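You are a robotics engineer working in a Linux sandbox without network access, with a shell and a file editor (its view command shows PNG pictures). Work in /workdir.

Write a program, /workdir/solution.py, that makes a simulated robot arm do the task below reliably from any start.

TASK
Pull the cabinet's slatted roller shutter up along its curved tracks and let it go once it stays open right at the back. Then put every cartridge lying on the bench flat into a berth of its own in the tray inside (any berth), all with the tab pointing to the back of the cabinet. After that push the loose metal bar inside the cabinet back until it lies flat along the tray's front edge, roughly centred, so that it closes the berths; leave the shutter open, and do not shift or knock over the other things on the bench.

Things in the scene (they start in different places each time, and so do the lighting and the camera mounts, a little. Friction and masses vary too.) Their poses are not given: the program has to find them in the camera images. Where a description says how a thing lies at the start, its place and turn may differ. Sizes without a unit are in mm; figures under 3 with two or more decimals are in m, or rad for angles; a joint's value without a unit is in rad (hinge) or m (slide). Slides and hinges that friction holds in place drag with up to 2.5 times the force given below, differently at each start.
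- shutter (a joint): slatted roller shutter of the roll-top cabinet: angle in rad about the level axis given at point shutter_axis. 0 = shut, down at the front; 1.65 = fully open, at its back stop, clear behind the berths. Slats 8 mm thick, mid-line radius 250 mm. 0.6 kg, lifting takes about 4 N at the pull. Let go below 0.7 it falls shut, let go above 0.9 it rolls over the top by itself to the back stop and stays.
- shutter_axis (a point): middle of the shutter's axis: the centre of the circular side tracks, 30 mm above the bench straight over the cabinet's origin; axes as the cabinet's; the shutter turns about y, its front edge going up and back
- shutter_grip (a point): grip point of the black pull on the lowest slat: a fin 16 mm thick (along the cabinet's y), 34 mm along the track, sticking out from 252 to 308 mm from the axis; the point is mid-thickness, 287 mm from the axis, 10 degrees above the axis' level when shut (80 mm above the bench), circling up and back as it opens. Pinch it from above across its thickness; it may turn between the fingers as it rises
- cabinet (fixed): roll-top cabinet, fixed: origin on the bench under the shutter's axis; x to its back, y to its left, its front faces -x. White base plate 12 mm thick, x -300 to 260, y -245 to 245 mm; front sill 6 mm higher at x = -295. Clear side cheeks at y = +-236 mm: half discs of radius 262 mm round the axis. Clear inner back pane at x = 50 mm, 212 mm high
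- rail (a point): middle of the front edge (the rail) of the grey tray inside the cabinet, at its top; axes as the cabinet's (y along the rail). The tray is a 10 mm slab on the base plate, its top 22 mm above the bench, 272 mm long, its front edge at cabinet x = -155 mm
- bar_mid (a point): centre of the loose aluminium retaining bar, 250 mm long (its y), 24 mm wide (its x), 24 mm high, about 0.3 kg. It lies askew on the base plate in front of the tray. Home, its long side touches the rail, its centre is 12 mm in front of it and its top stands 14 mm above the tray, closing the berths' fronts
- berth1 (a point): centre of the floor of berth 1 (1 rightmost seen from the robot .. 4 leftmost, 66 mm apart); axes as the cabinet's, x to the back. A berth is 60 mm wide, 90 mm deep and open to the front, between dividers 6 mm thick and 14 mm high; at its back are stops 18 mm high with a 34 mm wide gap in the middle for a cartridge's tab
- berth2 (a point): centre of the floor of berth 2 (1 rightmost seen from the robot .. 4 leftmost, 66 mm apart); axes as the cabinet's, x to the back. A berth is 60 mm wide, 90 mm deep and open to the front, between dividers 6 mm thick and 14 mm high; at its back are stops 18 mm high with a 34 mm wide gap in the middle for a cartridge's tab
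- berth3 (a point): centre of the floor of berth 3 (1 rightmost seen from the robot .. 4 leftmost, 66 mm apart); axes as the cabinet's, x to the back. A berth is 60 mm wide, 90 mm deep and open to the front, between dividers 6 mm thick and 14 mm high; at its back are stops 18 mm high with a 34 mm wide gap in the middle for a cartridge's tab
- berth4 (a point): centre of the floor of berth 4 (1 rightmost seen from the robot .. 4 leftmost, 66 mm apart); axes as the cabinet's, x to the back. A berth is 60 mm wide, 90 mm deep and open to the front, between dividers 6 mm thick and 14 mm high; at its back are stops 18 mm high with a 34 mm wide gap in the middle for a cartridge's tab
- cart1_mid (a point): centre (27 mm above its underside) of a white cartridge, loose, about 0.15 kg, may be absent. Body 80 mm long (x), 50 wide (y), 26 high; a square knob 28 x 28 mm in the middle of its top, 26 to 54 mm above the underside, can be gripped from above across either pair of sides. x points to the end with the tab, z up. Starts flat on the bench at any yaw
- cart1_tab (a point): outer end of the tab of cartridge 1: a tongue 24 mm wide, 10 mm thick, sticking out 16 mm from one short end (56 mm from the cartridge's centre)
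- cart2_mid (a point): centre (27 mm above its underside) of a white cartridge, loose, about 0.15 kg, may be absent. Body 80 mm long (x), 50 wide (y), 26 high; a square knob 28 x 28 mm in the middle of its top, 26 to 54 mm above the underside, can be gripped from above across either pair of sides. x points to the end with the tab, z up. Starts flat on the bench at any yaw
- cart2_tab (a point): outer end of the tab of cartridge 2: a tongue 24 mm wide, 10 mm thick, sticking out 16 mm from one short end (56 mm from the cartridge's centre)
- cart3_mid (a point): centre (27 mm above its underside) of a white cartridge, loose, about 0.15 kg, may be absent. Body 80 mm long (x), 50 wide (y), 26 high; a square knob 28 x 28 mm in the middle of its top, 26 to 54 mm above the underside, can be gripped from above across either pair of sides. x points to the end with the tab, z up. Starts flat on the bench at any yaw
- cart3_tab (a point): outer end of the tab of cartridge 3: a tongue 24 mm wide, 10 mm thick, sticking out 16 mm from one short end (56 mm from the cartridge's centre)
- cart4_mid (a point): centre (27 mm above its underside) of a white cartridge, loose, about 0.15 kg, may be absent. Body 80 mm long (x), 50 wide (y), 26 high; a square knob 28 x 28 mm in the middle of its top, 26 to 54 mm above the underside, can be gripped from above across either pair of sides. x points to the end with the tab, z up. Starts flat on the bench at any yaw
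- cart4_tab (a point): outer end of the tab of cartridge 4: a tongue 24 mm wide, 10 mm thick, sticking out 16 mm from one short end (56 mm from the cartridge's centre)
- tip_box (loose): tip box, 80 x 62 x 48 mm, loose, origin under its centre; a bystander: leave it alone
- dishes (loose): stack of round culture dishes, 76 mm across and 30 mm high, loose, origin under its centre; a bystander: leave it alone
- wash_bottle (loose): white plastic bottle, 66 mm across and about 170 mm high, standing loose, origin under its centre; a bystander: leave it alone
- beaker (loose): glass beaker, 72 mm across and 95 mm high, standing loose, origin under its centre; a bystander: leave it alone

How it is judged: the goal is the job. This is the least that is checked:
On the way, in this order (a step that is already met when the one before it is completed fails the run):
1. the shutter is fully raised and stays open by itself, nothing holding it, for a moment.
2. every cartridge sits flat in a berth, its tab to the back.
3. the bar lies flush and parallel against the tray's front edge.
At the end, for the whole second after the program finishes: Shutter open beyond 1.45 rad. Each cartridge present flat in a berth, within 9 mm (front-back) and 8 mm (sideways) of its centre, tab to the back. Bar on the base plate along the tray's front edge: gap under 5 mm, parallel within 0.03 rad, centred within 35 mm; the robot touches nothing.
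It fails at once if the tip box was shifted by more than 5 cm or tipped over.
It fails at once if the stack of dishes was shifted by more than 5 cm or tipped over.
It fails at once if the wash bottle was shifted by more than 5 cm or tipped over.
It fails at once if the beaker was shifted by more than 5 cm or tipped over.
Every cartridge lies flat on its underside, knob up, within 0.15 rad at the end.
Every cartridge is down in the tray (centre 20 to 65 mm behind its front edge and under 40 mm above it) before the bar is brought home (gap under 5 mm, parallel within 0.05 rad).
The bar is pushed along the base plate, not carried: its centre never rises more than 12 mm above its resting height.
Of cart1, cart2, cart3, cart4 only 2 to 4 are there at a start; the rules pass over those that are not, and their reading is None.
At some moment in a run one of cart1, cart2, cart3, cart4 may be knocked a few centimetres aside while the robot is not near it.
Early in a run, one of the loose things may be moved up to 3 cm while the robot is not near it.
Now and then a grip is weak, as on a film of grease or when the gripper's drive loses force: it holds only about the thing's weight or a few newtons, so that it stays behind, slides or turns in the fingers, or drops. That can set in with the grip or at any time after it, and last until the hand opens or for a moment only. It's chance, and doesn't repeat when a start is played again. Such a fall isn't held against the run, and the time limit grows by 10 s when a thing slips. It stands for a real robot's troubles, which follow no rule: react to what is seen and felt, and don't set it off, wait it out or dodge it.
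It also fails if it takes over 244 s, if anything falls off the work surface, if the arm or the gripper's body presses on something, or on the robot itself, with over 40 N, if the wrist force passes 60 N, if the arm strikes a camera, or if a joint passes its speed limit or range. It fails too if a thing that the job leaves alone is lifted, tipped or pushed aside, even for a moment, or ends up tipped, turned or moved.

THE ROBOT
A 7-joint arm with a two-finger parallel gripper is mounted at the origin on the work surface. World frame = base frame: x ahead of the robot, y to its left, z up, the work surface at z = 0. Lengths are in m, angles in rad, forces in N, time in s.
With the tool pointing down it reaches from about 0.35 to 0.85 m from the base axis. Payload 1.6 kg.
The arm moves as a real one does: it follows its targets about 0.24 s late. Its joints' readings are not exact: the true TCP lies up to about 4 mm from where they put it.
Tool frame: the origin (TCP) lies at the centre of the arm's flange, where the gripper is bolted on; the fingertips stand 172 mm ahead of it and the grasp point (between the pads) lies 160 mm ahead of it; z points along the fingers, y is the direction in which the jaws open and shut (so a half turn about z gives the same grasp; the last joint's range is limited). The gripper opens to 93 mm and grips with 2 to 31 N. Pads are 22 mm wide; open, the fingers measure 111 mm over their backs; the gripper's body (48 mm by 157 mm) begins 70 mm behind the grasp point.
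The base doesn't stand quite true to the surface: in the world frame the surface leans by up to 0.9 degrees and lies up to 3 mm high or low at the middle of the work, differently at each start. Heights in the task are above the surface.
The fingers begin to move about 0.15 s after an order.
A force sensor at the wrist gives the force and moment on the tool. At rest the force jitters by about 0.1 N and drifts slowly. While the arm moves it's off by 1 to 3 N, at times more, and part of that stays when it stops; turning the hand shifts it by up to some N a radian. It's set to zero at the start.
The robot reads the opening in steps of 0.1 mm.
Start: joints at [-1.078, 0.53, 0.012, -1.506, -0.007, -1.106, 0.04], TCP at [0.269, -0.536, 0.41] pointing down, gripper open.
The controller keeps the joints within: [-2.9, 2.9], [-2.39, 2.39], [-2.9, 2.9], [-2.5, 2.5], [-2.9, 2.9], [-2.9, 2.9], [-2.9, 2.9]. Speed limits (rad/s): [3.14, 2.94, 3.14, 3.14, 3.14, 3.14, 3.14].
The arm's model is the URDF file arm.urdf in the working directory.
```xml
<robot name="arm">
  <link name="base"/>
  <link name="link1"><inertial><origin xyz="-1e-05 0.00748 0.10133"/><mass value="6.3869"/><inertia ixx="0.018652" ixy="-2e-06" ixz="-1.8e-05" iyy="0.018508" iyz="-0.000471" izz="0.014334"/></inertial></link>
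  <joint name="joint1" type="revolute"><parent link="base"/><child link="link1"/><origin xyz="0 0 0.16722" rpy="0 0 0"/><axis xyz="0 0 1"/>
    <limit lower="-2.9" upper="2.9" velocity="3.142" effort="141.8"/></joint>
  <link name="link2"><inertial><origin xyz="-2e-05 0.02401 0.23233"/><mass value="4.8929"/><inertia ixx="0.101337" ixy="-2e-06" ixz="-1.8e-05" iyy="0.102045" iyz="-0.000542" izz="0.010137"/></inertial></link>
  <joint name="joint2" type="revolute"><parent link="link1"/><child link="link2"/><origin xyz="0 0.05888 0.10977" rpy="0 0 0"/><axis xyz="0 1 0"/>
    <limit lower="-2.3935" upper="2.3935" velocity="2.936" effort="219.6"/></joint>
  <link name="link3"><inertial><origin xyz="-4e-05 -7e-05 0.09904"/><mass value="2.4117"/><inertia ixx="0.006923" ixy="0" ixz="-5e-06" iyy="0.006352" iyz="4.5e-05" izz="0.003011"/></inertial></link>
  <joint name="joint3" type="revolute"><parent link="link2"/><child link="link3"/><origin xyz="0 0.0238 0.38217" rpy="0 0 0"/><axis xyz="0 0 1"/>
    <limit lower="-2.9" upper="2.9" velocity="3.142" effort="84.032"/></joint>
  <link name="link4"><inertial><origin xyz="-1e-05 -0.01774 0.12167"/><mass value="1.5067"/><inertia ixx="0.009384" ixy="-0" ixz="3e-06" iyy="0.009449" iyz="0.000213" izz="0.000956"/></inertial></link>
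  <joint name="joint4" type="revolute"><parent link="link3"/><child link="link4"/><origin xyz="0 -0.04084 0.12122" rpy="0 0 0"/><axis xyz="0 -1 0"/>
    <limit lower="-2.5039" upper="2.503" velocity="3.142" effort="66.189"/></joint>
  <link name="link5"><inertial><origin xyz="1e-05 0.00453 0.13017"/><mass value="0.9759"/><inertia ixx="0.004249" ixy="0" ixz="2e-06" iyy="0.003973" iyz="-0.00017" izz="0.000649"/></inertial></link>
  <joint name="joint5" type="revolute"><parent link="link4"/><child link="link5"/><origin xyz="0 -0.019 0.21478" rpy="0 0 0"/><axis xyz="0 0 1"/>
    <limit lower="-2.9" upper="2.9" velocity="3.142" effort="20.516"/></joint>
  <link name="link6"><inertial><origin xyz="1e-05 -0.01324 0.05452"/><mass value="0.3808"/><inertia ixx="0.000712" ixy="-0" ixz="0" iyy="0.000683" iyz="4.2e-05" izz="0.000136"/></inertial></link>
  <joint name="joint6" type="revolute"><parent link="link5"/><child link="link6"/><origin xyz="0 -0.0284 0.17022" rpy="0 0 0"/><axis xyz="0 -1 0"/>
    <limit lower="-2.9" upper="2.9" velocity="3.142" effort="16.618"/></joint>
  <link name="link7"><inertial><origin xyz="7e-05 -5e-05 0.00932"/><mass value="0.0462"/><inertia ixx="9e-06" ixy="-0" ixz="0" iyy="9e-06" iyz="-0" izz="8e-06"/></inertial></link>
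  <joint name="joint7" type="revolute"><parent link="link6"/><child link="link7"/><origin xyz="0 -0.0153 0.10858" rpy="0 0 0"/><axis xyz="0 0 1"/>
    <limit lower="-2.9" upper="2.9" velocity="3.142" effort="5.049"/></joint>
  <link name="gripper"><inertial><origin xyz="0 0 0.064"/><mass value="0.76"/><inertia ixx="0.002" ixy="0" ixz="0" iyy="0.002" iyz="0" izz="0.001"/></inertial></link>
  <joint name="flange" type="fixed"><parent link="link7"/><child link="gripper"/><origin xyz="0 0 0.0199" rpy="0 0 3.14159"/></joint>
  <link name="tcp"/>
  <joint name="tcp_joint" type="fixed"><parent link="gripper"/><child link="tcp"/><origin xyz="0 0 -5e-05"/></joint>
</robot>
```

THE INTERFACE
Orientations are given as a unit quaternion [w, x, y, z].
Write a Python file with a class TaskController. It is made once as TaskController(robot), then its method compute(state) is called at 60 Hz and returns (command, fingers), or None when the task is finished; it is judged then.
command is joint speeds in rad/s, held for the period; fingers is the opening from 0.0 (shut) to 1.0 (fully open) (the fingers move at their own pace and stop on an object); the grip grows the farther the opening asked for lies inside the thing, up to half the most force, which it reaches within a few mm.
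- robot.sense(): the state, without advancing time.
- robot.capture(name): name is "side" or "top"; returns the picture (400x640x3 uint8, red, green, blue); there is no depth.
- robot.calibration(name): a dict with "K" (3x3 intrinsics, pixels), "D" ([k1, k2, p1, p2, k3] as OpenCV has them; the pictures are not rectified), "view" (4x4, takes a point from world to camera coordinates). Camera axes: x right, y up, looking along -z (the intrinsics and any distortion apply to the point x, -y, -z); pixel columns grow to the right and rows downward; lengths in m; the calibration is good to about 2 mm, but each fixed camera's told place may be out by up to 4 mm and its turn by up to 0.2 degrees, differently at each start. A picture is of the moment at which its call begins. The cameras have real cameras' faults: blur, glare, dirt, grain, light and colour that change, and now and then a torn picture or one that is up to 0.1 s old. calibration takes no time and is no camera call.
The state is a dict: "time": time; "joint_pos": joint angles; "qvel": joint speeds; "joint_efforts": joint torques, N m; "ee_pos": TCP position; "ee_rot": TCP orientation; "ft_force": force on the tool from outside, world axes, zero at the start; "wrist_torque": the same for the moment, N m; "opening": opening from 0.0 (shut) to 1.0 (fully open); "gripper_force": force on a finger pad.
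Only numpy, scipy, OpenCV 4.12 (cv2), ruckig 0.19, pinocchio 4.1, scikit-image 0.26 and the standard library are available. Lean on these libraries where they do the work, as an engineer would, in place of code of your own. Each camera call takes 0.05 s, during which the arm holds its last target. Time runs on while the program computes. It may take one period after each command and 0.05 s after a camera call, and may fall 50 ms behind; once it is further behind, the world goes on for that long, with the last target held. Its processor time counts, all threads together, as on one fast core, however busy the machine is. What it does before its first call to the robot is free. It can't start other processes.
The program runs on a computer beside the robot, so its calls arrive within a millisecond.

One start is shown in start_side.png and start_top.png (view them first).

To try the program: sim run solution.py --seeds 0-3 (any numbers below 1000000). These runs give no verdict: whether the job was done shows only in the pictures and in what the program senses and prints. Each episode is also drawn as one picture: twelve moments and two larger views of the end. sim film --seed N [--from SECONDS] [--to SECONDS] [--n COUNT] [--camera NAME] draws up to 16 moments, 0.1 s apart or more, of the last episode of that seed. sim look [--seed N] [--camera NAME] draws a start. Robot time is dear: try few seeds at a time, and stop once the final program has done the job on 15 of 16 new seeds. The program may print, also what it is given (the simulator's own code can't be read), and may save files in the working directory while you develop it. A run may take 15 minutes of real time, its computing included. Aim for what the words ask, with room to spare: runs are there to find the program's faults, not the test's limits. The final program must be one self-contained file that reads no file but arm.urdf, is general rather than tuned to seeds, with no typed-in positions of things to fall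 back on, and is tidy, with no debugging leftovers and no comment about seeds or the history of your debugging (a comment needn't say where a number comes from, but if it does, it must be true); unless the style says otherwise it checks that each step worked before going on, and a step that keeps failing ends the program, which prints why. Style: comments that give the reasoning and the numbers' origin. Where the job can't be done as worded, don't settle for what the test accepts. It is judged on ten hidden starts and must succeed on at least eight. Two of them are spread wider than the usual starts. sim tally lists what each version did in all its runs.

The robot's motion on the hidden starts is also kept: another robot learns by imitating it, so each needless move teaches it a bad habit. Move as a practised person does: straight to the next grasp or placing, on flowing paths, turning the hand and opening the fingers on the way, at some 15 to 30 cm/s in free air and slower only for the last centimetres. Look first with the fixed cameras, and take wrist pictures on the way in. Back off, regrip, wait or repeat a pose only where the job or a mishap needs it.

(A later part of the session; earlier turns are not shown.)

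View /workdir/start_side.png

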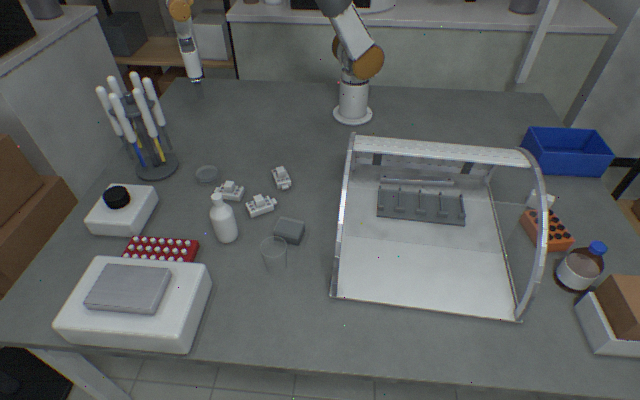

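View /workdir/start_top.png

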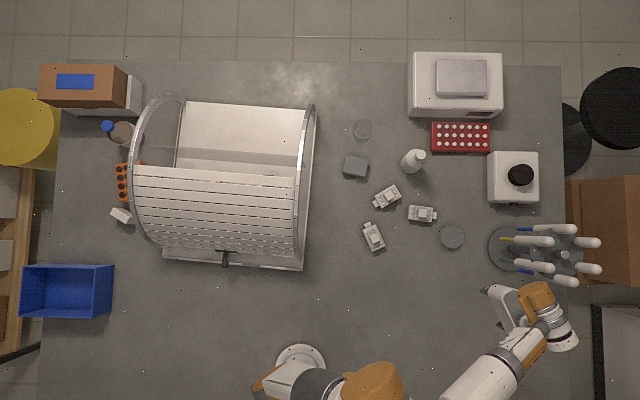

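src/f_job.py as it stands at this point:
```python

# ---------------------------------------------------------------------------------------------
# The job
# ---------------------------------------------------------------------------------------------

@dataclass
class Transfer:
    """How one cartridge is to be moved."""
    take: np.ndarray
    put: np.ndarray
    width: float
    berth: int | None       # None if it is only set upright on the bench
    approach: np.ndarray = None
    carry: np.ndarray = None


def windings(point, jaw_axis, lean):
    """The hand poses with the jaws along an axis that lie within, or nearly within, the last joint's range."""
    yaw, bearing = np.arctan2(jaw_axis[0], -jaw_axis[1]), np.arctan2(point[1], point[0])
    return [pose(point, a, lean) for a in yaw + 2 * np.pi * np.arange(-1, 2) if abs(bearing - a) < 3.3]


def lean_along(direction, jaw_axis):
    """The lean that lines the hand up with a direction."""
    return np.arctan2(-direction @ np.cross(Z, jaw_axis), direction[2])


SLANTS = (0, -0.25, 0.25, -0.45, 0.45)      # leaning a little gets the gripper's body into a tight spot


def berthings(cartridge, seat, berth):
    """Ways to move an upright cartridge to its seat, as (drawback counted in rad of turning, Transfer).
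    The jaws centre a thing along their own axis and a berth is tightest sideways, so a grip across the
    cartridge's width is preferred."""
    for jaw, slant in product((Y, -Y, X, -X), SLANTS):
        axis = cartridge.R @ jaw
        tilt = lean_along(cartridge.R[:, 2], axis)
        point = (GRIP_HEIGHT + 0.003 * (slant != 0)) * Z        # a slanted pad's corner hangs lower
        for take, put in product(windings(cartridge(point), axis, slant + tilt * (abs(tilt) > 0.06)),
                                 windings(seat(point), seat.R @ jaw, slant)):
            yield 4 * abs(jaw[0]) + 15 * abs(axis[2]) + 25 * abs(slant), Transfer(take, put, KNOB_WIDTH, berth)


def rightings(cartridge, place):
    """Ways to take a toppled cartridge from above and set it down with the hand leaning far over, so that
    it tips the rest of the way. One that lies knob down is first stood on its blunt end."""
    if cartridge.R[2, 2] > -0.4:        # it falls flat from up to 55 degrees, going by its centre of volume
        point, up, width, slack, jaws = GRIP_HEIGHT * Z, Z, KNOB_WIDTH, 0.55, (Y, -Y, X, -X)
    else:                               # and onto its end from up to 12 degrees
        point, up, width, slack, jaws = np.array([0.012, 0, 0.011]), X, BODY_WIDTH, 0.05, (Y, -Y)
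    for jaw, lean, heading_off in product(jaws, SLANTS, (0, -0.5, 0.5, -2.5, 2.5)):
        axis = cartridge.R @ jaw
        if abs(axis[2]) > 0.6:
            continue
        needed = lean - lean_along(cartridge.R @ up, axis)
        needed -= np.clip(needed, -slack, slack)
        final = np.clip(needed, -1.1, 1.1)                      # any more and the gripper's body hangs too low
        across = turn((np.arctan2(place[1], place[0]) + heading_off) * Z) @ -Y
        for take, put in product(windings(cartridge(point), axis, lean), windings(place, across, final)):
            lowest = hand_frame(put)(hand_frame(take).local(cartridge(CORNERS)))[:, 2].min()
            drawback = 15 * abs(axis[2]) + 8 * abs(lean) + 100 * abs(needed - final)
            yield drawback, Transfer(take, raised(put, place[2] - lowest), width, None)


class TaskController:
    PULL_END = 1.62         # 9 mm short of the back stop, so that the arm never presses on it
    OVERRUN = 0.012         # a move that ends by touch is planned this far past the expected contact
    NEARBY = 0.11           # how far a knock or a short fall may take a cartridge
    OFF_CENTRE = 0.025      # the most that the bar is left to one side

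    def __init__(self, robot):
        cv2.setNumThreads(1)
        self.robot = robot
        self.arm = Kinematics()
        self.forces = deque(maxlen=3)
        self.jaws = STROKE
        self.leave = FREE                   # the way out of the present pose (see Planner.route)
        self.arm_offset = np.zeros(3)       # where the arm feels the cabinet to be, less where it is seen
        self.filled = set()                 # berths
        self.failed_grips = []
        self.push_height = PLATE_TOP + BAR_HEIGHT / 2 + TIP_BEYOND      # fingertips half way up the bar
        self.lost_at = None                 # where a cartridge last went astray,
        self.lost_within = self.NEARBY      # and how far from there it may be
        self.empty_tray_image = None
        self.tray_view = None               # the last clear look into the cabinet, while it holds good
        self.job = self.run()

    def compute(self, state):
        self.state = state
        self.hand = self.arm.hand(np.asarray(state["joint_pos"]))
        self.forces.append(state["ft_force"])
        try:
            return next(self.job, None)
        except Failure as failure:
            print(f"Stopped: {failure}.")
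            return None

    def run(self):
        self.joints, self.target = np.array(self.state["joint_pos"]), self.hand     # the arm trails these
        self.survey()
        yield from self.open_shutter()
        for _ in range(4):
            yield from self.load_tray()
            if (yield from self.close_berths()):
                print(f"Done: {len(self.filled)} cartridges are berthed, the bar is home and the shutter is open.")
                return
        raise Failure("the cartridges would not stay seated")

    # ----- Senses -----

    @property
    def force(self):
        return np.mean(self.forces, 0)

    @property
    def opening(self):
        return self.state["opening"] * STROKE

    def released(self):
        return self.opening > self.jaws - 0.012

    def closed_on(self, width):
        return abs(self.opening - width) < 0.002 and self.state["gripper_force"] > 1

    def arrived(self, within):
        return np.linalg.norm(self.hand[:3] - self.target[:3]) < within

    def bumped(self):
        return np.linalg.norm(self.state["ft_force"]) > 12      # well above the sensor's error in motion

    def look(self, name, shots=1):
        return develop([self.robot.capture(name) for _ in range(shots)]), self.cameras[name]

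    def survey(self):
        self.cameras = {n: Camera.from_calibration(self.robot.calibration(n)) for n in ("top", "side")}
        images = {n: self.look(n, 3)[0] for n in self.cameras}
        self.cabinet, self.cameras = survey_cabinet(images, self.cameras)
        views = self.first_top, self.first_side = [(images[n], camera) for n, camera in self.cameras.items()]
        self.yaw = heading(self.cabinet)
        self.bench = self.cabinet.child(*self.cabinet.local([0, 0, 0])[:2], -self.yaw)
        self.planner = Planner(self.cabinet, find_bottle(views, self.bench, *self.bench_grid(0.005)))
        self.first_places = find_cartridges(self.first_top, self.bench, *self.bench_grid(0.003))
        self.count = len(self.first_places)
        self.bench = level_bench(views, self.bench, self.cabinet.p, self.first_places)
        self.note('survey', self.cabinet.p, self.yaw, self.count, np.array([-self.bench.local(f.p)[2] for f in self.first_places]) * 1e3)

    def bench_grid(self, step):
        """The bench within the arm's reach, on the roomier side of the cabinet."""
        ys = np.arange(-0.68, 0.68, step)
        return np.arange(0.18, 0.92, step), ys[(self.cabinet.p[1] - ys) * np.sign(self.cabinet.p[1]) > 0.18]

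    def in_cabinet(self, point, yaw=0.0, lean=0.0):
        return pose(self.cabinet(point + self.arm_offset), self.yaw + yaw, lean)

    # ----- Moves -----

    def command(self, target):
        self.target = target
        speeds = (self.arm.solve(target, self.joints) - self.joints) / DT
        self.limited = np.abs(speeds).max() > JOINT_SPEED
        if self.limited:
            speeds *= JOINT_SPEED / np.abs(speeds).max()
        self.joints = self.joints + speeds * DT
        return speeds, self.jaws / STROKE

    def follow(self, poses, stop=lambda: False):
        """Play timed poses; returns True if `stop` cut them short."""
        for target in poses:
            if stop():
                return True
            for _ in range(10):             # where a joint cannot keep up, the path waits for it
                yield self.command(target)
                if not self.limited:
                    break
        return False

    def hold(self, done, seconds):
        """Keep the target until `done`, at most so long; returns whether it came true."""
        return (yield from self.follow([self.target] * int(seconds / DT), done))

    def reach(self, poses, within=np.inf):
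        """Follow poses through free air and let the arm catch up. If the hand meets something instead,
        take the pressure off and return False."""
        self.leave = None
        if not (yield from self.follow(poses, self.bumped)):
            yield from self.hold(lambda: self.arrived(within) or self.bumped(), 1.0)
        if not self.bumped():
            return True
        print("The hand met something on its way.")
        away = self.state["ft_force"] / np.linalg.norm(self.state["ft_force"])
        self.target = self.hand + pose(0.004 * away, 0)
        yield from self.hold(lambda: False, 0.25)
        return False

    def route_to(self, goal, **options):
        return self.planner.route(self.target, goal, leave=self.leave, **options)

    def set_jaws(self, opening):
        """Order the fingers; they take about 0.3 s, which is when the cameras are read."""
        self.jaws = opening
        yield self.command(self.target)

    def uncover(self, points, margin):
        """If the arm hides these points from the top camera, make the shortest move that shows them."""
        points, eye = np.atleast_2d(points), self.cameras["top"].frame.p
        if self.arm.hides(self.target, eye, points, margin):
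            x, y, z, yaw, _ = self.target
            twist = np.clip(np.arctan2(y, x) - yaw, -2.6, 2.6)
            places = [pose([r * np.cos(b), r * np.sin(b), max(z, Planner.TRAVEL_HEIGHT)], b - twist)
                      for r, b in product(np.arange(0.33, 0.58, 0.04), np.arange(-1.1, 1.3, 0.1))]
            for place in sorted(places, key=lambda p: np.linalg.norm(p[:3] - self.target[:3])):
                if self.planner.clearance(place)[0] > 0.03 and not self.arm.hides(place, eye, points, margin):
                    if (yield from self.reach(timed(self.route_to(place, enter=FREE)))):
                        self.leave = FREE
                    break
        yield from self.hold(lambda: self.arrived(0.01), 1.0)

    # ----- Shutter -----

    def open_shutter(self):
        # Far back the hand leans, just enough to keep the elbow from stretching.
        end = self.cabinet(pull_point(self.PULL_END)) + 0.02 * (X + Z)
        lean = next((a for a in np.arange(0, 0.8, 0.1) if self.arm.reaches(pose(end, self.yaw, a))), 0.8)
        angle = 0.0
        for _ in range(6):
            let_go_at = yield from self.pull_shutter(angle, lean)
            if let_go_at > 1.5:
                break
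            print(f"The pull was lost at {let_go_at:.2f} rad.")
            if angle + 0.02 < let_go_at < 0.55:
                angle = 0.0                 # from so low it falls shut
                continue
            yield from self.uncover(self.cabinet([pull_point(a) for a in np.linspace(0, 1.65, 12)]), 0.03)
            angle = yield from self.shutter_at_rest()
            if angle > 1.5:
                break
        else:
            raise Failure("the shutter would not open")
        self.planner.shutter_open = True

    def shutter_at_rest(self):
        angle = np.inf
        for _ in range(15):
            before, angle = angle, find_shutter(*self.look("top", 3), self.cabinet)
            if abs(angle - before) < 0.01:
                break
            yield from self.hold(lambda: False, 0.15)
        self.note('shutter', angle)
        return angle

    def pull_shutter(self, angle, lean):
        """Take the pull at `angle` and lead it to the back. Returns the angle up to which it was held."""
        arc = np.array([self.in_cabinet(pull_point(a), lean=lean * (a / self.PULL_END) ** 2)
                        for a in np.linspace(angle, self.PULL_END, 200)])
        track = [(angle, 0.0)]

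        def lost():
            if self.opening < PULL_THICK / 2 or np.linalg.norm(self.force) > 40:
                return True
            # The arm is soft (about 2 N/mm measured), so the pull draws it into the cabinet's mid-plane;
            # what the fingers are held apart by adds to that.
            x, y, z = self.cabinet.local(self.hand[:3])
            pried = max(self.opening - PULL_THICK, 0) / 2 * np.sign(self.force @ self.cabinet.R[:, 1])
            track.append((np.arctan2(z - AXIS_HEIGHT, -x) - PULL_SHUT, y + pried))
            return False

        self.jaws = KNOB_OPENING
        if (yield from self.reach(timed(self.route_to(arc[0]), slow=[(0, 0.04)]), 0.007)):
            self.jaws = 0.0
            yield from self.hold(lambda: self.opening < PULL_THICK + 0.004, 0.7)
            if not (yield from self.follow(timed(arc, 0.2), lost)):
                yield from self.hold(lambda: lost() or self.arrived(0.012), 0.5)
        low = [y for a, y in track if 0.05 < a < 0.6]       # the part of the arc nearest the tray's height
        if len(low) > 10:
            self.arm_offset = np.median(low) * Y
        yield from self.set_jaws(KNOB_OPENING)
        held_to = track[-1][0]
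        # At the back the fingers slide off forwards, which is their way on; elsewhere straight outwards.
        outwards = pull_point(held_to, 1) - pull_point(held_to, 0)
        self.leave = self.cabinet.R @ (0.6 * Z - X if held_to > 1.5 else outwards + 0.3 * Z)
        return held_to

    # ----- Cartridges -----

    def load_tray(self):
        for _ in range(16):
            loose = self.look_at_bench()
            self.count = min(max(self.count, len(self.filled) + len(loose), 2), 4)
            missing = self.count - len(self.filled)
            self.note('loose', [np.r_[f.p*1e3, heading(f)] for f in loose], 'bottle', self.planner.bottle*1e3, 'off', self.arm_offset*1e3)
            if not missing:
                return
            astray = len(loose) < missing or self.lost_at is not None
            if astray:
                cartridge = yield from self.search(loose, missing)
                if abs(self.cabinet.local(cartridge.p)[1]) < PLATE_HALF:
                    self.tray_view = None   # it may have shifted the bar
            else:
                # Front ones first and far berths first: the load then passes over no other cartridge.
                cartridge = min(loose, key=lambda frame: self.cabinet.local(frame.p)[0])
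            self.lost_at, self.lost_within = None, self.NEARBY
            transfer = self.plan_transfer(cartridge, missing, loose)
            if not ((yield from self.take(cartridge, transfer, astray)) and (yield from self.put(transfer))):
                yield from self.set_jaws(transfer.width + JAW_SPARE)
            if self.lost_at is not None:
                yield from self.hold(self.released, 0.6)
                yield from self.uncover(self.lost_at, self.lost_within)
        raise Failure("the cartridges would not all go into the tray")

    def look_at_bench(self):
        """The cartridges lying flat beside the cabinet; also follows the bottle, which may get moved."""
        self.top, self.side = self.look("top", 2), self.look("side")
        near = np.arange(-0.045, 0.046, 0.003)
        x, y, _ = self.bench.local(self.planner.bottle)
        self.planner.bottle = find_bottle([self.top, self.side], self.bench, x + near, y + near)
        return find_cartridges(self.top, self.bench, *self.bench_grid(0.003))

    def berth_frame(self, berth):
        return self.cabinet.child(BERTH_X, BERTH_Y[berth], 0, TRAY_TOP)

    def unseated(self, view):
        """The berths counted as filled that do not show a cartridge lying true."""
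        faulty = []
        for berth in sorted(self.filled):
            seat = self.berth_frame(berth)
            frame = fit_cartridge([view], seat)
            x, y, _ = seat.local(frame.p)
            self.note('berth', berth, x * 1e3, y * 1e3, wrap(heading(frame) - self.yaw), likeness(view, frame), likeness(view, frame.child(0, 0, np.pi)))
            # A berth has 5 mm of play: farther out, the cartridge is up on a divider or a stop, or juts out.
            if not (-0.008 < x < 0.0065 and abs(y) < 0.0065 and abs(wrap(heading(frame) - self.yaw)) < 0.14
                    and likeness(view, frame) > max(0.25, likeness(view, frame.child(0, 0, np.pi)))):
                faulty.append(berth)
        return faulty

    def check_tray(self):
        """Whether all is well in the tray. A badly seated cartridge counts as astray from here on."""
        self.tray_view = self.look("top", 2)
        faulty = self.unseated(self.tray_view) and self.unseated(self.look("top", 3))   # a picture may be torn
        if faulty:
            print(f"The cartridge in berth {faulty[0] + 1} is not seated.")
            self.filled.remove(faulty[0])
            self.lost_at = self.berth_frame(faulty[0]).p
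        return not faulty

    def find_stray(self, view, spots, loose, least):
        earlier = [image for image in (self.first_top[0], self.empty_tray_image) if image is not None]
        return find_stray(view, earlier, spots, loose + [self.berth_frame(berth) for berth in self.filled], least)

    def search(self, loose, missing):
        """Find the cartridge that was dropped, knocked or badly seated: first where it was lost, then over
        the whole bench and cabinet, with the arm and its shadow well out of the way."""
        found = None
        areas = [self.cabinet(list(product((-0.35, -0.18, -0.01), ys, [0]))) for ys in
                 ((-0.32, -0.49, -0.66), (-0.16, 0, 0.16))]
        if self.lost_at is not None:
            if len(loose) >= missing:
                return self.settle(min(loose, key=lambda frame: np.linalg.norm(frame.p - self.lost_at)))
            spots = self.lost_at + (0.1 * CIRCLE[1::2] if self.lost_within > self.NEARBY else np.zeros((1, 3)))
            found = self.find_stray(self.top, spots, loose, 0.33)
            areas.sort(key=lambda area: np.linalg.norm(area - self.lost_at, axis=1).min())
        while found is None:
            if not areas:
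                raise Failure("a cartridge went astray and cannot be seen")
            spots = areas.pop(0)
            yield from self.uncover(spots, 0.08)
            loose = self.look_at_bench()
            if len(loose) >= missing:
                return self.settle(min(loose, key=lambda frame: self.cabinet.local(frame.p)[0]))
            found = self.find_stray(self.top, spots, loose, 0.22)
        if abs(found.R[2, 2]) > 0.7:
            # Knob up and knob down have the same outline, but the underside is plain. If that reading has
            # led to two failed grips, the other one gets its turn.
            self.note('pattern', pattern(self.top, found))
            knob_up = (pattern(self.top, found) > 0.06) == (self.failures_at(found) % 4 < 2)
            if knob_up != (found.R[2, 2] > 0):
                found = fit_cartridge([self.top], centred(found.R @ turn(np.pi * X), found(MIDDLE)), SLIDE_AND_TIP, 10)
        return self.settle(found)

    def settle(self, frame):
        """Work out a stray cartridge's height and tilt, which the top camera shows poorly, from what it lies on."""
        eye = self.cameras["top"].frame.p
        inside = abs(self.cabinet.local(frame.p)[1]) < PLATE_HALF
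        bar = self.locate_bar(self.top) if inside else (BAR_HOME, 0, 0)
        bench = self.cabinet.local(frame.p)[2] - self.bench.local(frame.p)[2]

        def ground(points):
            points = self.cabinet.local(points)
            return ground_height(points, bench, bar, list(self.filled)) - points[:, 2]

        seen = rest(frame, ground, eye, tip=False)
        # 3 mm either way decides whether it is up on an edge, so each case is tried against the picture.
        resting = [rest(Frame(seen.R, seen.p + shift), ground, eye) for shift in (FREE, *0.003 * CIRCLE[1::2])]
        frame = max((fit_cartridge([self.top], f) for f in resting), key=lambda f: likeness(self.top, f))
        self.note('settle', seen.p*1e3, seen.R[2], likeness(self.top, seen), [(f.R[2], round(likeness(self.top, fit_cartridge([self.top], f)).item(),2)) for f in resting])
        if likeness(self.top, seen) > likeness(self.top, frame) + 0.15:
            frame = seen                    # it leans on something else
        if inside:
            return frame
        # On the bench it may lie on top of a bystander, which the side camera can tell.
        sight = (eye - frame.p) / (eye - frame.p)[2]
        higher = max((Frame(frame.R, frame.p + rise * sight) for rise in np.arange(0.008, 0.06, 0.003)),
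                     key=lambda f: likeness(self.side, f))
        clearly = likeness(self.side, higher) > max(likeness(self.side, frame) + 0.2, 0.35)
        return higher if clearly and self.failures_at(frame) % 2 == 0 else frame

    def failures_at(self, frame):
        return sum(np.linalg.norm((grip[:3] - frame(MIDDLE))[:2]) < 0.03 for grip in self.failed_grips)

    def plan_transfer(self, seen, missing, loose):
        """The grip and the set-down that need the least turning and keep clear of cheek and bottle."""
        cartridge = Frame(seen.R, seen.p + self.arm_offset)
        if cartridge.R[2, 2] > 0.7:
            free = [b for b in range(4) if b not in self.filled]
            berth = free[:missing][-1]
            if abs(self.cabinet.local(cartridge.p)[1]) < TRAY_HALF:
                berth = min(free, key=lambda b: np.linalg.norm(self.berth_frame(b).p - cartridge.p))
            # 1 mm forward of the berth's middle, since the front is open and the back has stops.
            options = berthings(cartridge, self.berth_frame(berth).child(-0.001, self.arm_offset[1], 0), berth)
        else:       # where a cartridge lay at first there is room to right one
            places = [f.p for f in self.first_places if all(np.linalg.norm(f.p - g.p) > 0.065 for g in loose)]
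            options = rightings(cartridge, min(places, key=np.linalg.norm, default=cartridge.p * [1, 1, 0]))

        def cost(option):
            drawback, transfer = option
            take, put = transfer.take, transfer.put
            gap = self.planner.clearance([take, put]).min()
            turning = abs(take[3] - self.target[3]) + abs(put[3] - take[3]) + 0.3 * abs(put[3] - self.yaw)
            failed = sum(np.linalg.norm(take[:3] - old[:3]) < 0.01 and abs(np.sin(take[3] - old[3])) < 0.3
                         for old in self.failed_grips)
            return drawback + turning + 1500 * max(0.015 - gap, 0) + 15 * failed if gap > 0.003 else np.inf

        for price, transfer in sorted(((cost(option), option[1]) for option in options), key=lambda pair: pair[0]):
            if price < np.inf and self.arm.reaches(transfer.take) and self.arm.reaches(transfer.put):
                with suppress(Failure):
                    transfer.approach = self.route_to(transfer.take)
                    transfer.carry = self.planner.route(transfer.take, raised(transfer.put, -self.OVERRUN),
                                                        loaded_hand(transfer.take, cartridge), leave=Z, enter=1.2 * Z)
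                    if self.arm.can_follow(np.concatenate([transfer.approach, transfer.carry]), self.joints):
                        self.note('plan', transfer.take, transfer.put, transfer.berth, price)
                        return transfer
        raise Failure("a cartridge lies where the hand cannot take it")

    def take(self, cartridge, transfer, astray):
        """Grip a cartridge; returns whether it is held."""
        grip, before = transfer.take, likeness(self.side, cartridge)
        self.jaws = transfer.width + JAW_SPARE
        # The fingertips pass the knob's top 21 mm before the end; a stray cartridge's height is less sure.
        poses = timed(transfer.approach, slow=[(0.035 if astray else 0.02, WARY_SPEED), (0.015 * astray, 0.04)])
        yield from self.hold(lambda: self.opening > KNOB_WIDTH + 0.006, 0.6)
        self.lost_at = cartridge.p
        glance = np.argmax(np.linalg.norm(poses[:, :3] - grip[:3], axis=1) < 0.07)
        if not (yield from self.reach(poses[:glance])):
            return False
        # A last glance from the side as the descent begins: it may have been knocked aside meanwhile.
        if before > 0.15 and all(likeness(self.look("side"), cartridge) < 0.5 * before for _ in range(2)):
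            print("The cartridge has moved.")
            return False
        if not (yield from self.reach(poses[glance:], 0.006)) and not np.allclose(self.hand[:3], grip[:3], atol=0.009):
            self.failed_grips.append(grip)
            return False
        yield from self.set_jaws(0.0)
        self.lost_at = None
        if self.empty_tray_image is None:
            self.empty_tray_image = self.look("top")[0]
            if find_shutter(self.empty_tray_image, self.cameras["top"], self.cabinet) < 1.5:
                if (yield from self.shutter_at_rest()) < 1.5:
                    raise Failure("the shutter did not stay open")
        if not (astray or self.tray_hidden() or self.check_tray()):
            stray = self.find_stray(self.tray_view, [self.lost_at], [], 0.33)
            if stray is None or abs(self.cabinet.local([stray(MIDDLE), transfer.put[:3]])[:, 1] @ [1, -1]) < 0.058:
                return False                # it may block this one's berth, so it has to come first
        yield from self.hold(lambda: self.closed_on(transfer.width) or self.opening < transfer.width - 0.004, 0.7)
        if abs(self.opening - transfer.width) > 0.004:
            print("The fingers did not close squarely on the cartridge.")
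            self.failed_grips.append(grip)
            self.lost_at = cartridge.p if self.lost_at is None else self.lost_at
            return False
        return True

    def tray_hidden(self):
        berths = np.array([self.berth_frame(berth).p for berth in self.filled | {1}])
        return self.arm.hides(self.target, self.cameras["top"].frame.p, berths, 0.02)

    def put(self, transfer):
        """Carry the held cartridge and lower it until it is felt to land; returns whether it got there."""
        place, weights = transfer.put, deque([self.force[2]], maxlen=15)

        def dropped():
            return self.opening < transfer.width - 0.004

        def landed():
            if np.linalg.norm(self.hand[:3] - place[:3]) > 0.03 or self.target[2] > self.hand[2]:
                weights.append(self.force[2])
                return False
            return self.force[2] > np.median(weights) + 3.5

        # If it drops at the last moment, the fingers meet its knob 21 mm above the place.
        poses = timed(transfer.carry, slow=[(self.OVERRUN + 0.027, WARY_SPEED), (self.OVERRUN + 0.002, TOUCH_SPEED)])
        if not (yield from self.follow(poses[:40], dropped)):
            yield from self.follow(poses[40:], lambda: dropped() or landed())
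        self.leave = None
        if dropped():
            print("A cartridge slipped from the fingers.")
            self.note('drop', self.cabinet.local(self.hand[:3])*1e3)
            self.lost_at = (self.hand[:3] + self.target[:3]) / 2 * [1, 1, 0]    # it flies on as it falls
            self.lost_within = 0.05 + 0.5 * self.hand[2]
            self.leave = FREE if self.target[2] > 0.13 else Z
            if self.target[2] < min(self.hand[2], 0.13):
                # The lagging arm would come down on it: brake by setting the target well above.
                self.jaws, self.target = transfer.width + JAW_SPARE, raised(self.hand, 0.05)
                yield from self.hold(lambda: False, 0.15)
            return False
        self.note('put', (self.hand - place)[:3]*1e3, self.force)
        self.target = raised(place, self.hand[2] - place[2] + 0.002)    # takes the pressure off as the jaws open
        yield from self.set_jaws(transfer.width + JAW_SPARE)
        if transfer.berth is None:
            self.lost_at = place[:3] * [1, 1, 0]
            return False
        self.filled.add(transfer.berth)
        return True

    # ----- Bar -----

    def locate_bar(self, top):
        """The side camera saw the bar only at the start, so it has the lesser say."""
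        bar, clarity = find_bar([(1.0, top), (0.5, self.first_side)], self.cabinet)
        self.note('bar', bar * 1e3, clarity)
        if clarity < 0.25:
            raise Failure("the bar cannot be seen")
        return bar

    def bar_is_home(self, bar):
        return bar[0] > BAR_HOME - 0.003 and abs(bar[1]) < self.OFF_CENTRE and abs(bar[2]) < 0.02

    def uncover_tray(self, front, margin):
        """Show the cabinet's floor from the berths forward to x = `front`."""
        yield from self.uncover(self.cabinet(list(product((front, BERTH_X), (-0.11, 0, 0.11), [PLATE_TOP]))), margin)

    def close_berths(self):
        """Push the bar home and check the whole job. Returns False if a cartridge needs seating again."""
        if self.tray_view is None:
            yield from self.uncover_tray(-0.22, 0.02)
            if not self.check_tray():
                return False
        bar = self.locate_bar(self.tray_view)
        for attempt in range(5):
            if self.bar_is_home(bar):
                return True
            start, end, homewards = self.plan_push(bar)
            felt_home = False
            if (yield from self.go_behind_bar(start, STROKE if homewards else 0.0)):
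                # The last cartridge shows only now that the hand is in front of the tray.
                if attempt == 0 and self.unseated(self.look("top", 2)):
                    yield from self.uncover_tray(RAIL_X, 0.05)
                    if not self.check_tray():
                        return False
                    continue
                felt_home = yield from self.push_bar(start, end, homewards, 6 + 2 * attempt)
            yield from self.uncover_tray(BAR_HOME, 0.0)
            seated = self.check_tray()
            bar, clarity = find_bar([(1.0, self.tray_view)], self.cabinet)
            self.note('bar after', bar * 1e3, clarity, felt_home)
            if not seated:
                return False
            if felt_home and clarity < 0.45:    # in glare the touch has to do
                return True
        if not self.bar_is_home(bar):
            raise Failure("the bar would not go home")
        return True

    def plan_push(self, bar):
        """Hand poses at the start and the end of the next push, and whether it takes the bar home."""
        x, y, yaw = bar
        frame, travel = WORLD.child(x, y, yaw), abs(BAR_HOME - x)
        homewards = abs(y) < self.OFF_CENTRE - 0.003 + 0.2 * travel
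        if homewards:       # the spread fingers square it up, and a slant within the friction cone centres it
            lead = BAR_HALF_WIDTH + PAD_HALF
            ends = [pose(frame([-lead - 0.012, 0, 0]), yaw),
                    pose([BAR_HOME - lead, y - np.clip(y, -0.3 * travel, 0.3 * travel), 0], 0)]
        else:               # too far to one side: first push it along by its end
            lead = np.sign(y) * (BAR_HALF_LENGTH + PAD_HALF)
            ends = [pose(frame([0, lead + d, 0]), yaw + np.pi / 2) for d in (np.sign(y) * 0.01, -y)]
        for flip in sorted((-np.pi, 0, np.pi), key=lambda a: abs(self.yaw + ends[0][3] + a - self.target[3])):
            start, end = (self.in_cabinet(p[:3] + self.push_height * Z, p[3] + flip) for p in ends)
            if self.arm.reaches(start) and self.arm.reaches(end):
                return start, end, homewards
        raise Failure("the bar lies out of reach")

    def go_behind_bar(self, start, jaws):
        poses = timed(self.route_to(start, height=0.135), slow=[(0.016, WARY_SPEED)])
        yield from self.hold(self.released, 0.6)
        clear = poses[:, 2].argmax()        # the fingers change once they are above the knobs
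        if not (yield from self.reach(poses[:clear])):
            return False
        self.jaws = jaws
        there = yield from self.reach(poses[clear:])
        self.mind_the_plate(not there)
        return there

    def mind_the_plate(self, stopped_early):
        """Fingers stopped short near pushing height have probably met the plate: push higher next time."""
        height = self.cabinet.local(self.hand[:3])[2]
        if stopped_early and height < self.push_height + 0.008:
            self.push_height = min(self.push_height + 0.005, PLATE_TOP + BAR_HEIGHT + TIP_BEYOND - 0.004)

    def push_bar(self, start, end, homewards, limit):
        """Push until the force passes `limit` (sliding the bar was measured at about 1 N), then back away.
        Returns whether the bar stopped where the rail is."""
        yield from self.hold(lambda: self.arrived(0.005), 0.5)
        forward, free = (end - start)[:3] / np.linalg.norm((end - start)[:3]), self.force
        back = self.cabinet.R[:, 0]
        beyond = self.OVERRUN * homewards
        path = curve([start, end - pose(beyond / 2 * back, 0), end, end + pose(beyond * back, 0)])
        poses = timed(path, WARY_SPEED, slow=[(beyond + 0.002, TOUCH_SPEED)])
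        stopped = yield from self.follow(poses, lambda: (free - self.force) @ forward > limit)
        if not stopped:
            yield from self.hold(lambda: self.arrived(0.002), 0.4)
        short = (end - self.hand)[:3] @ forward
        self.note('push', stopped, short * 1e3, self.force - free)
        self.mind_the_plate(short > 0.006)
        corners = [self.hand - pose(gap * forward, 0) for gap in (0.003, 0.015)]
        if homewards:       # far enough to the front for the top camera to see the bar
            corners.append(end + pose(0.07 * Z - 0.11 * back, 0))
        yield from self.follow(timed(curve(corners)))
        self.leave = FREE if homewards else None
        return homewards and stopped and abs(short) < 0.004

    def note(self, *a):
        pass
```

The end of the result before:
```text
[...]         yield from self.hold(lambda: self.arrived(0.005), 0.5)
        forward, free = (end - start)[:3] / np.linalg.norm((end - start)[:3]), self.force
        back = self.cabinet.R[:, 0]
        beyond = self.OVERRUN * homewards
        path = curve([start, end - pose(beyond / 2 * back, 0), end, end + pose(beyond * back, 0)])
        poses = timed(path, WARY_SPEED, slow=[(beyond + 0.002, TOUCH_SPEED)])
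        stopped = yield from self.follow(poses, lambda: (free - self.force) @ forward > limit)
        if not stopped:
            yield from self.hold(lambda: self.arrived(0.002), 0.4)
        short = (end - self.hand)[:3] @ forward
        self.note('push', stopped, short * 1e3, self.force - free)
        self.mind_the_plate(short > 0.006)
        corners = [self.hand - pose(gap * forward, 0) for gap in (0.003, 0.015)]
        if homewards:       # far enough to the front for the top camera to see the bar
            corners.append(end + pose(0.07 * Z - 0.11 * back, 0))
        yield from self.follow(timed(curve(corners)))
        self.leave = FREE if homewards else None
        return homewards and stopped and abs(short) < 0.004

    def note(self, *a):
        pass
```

```bash
cd /workdir && sed -n 298,398p src/f_job.py; grep -B3 'not seated' f1.log; cat ends.py; sim film --seed 1012 --from 20 --to 44 --n 16 --camera top
```

```text
            else:
                # Front ones first and far berths first: the load then passes over no other cartridge.
                cartridge = min(loose, key=lambda frame: self.cabinet.local(frame.p)[0])
            self.lost_at, self.lost_within = None, self.NEARBY
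            transfer = self.plan_transfer(cartridge, missing, loose)
            if not ((yield from self.take(cartridge, transfer, astray)) and (yield from self.put(transfer))):
                yield from self.set_jaws(transfer.width + JAW_SPARE)
            if self.lost_at is not None:
                yield from self.hold(self.released, 0.6)
                yield from self.uncover(self.lost_at, self.lost_within)
        raise Failure("the cartridges would not all go into the tray")

    def look_at_bench(self):
        """The cartridges lying flat beside the cabinet; also follows the bottle, which may get moved."""
        self.top, self.side = self.look("top", 2), self.look("side")
        near = np.arange(-0.045, 0.046, 0.003)
        x, y, _ = self.bench.local(self.planner.bottle)
        self.planner.bottle = find_bottle([self.top, self.side], self.bench, x + near, y + near)
        return find_cartridges(self.top, self.bench, *self.bench_grid(0.003))

    def berth_frame(self, berth):
        return self.cabinet.child(BERTH_X, BERTH_Y[berth], 0, TRAY_TOP)

    def unseated(self, view):
        """The berths counted as filled that do not show a cartridge lying true."""
        faulty = []
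        for berth in sorted(self.filled):
            seat = self.berth_frame(berth)
            frame = fit_cartridge([view], seat)
            x, y, _ = seat.local(frame.p)
            self.note('berth', berth, x * 1e3, y * 1e3, wrap(heading(frame) - self.yaw), likeness(view, frame), likeness(view, frame.child(0, 0, np.pi)))
            # A berth has 5 mm of play: farther out, the cartridge is up on a divider or a stop, or juts out.
            if not (-0.008 < x < 0.0065 and abs(y) < 0.0065 and abs(wrap(heading(frame) - self.yaw)) < 0.14
                    and likeness(view, frame) > max(0.25, likeness(view, frame.child(0, 0, np.pi)))):
                faulty.append(berth)
        return faulty

    def check_tray(self):
        """Whether all is well in the tray. A badly seated cartridge counts as astray from here on."""
        self.tray_view = self.look("top", 2)
        faulty = self.unseated(self.tray_view) and self.unseated(self.look("top", 3))   # a picture may be torn
        if faulty:
            print(f"The cartridge in berth {faulty[0] + 1} is not seated.")
            self.filled.remove(faulty[0])
            self.lost_at = self.berth_frame(faulty[0]).p
        return not faulty

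    def find_stray(self, view, spots, loose, least):
        earlier = [image for image in (self.first_top[0], self.empty_tray_image) if image is not None]
        return find_stray(view, earlier, spots, loose + [self.berth_frame(berth) for berth in self.filled], least)

    def search(self, loose, missing):
        """Find the cartridge that was dropped, knocked or badly seated: first where it was lost, then over
        the whole bench and cabinet, with the arm and its shadow well out of the way."""
        found = None
        areas = [self.cabinet(list(product((-0.35, -0.18, -0.01), ys, [0]))) for ys in
                 ((-0.32, -0.49, -0.66), (-0.16, 0, 0.16))]
        if self.lost_at is not None:
            if len(loose) >= missing:
                return self.settle(min(loose, key=lambda frame: np.linalg.norm(frame.p - self.lost_at)))
            spots = self.lost_at + (0.1 * CIRCLE[1::2] if self.lost_within > self.NEARBY else np.zeros((1, 3)))
            found = self.find_stray(self.top, spots, loose, 0.33)
            areas.sort(key=lambda area: np.linalg.norm(area - self.lost_at, axis=1).min())
        while found is None:
            if not areas:
                raise Failure("a cartridge went astray and cannot be seen")
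            spots = areas.pop(0)
            yield from self.uncover(spots, 0.08)
            loose = self.look_at_bench()
            if len(loose) >= missing:
                return self.settle(min(loose, key=lambda frame: self.cabinet.local(frame.p)[0]))
            found = self.find_stray(self.top, spots, loose, 0.22)
        if abs(found.R[2, 2]) > 0.7:
            # Knob up and knob down have the same outline, but the underside is plain. If that reading has
            # led to two failed grips, the other one gets its turn.
            self.note('pattern', pattern(self.top, found))
            knob_up = (pattern(self.top, found) > 0.06) == (self.failures_at(found) % 4 < 2)
            if knob_up != (found.R[2, 2] > 0):
                found = fit_cartridge([self.top], centred(found.R @ turn(np.pi * X), found(MIDDLE)), SLIDE_AND_TIP, 10)
        return self.settle(found)

    def settle(self, frame):
        """Work out a stray cartridge's height and tilt, which the top camera shows poorly, from what it lies on."""
        eye = self.cameras["top"].frame.p
        inside = abs(self.cabinet.local(frame.p)[1]) < PLATE_HALF
        bar = self.locate_bar(self.top) if inside else (BAR_HOME, 0, 0)
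        bench = self.cabinet.local(frame.p)[2] - self.bench.local(frame.p)[2]

        def ground(points):
            points = self.cabinet.local(points)
            return ground_height(points, bench, bar, list(self.filled)) - points[:, 2]

        seen = rest(frame, ground, eye, tip=False)
        # 3 mm either way decides whether it is up on an edge, so each case is tried against the picture.
        resting = [rest(Frame(seen.R, seen.p + shift), ground, eye) for shift in (FREE, *0.003 * CIRCLE[1::2])]
        frame = max((fit_cartridge([self.top], f) for f in resting), key=lambda f: likeness(self.top, f))
        self.note('settle', seen.p*1e3, seen.R[2], likeness(self.top, seen), [(f.R[2], round(likeness(self.top, fit_cartridge([self.top], f)).item(),2)) for f in resting])
        if likeness(self.top, seen) > likeness(self.top, frame) + 0.15:
            frame = seen                    # it leans on something else
        if inside:
            return frame
  peaks (forces smoothed over 0.04 s; joint_speed as a share of its limit): {'wrist_N': 22.62, 'joint_speed': 0.41}
  printed:
    A cartridge slipped from the fingers.
    The cartridge in berth 2 is not seated.
import re,sys,cv2,numpy as np
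T=[]
for s,f in re.findall(r'seed (\d+) drawn, picture: (\S+)',open(sys.argv[1]).read()):
    im=cv2.imread(f);im=cv2.resize(im[-400:-110,70:490],None,fx=1.6,fy=1.6,interpolation=cv2.INTER_CUBIC);cv2.putText(im,s,(5,25),0,.9,(0,255,255),2);T.append(im)
while len(T)%3:T.append(T[0]*0)
cv2.imwrite('a.png',np.vstack([np.hstack(T[i:i+3]) for i in range(0,len(T),3)]))
picture: /workdir/pics/part_3_1012.png
```

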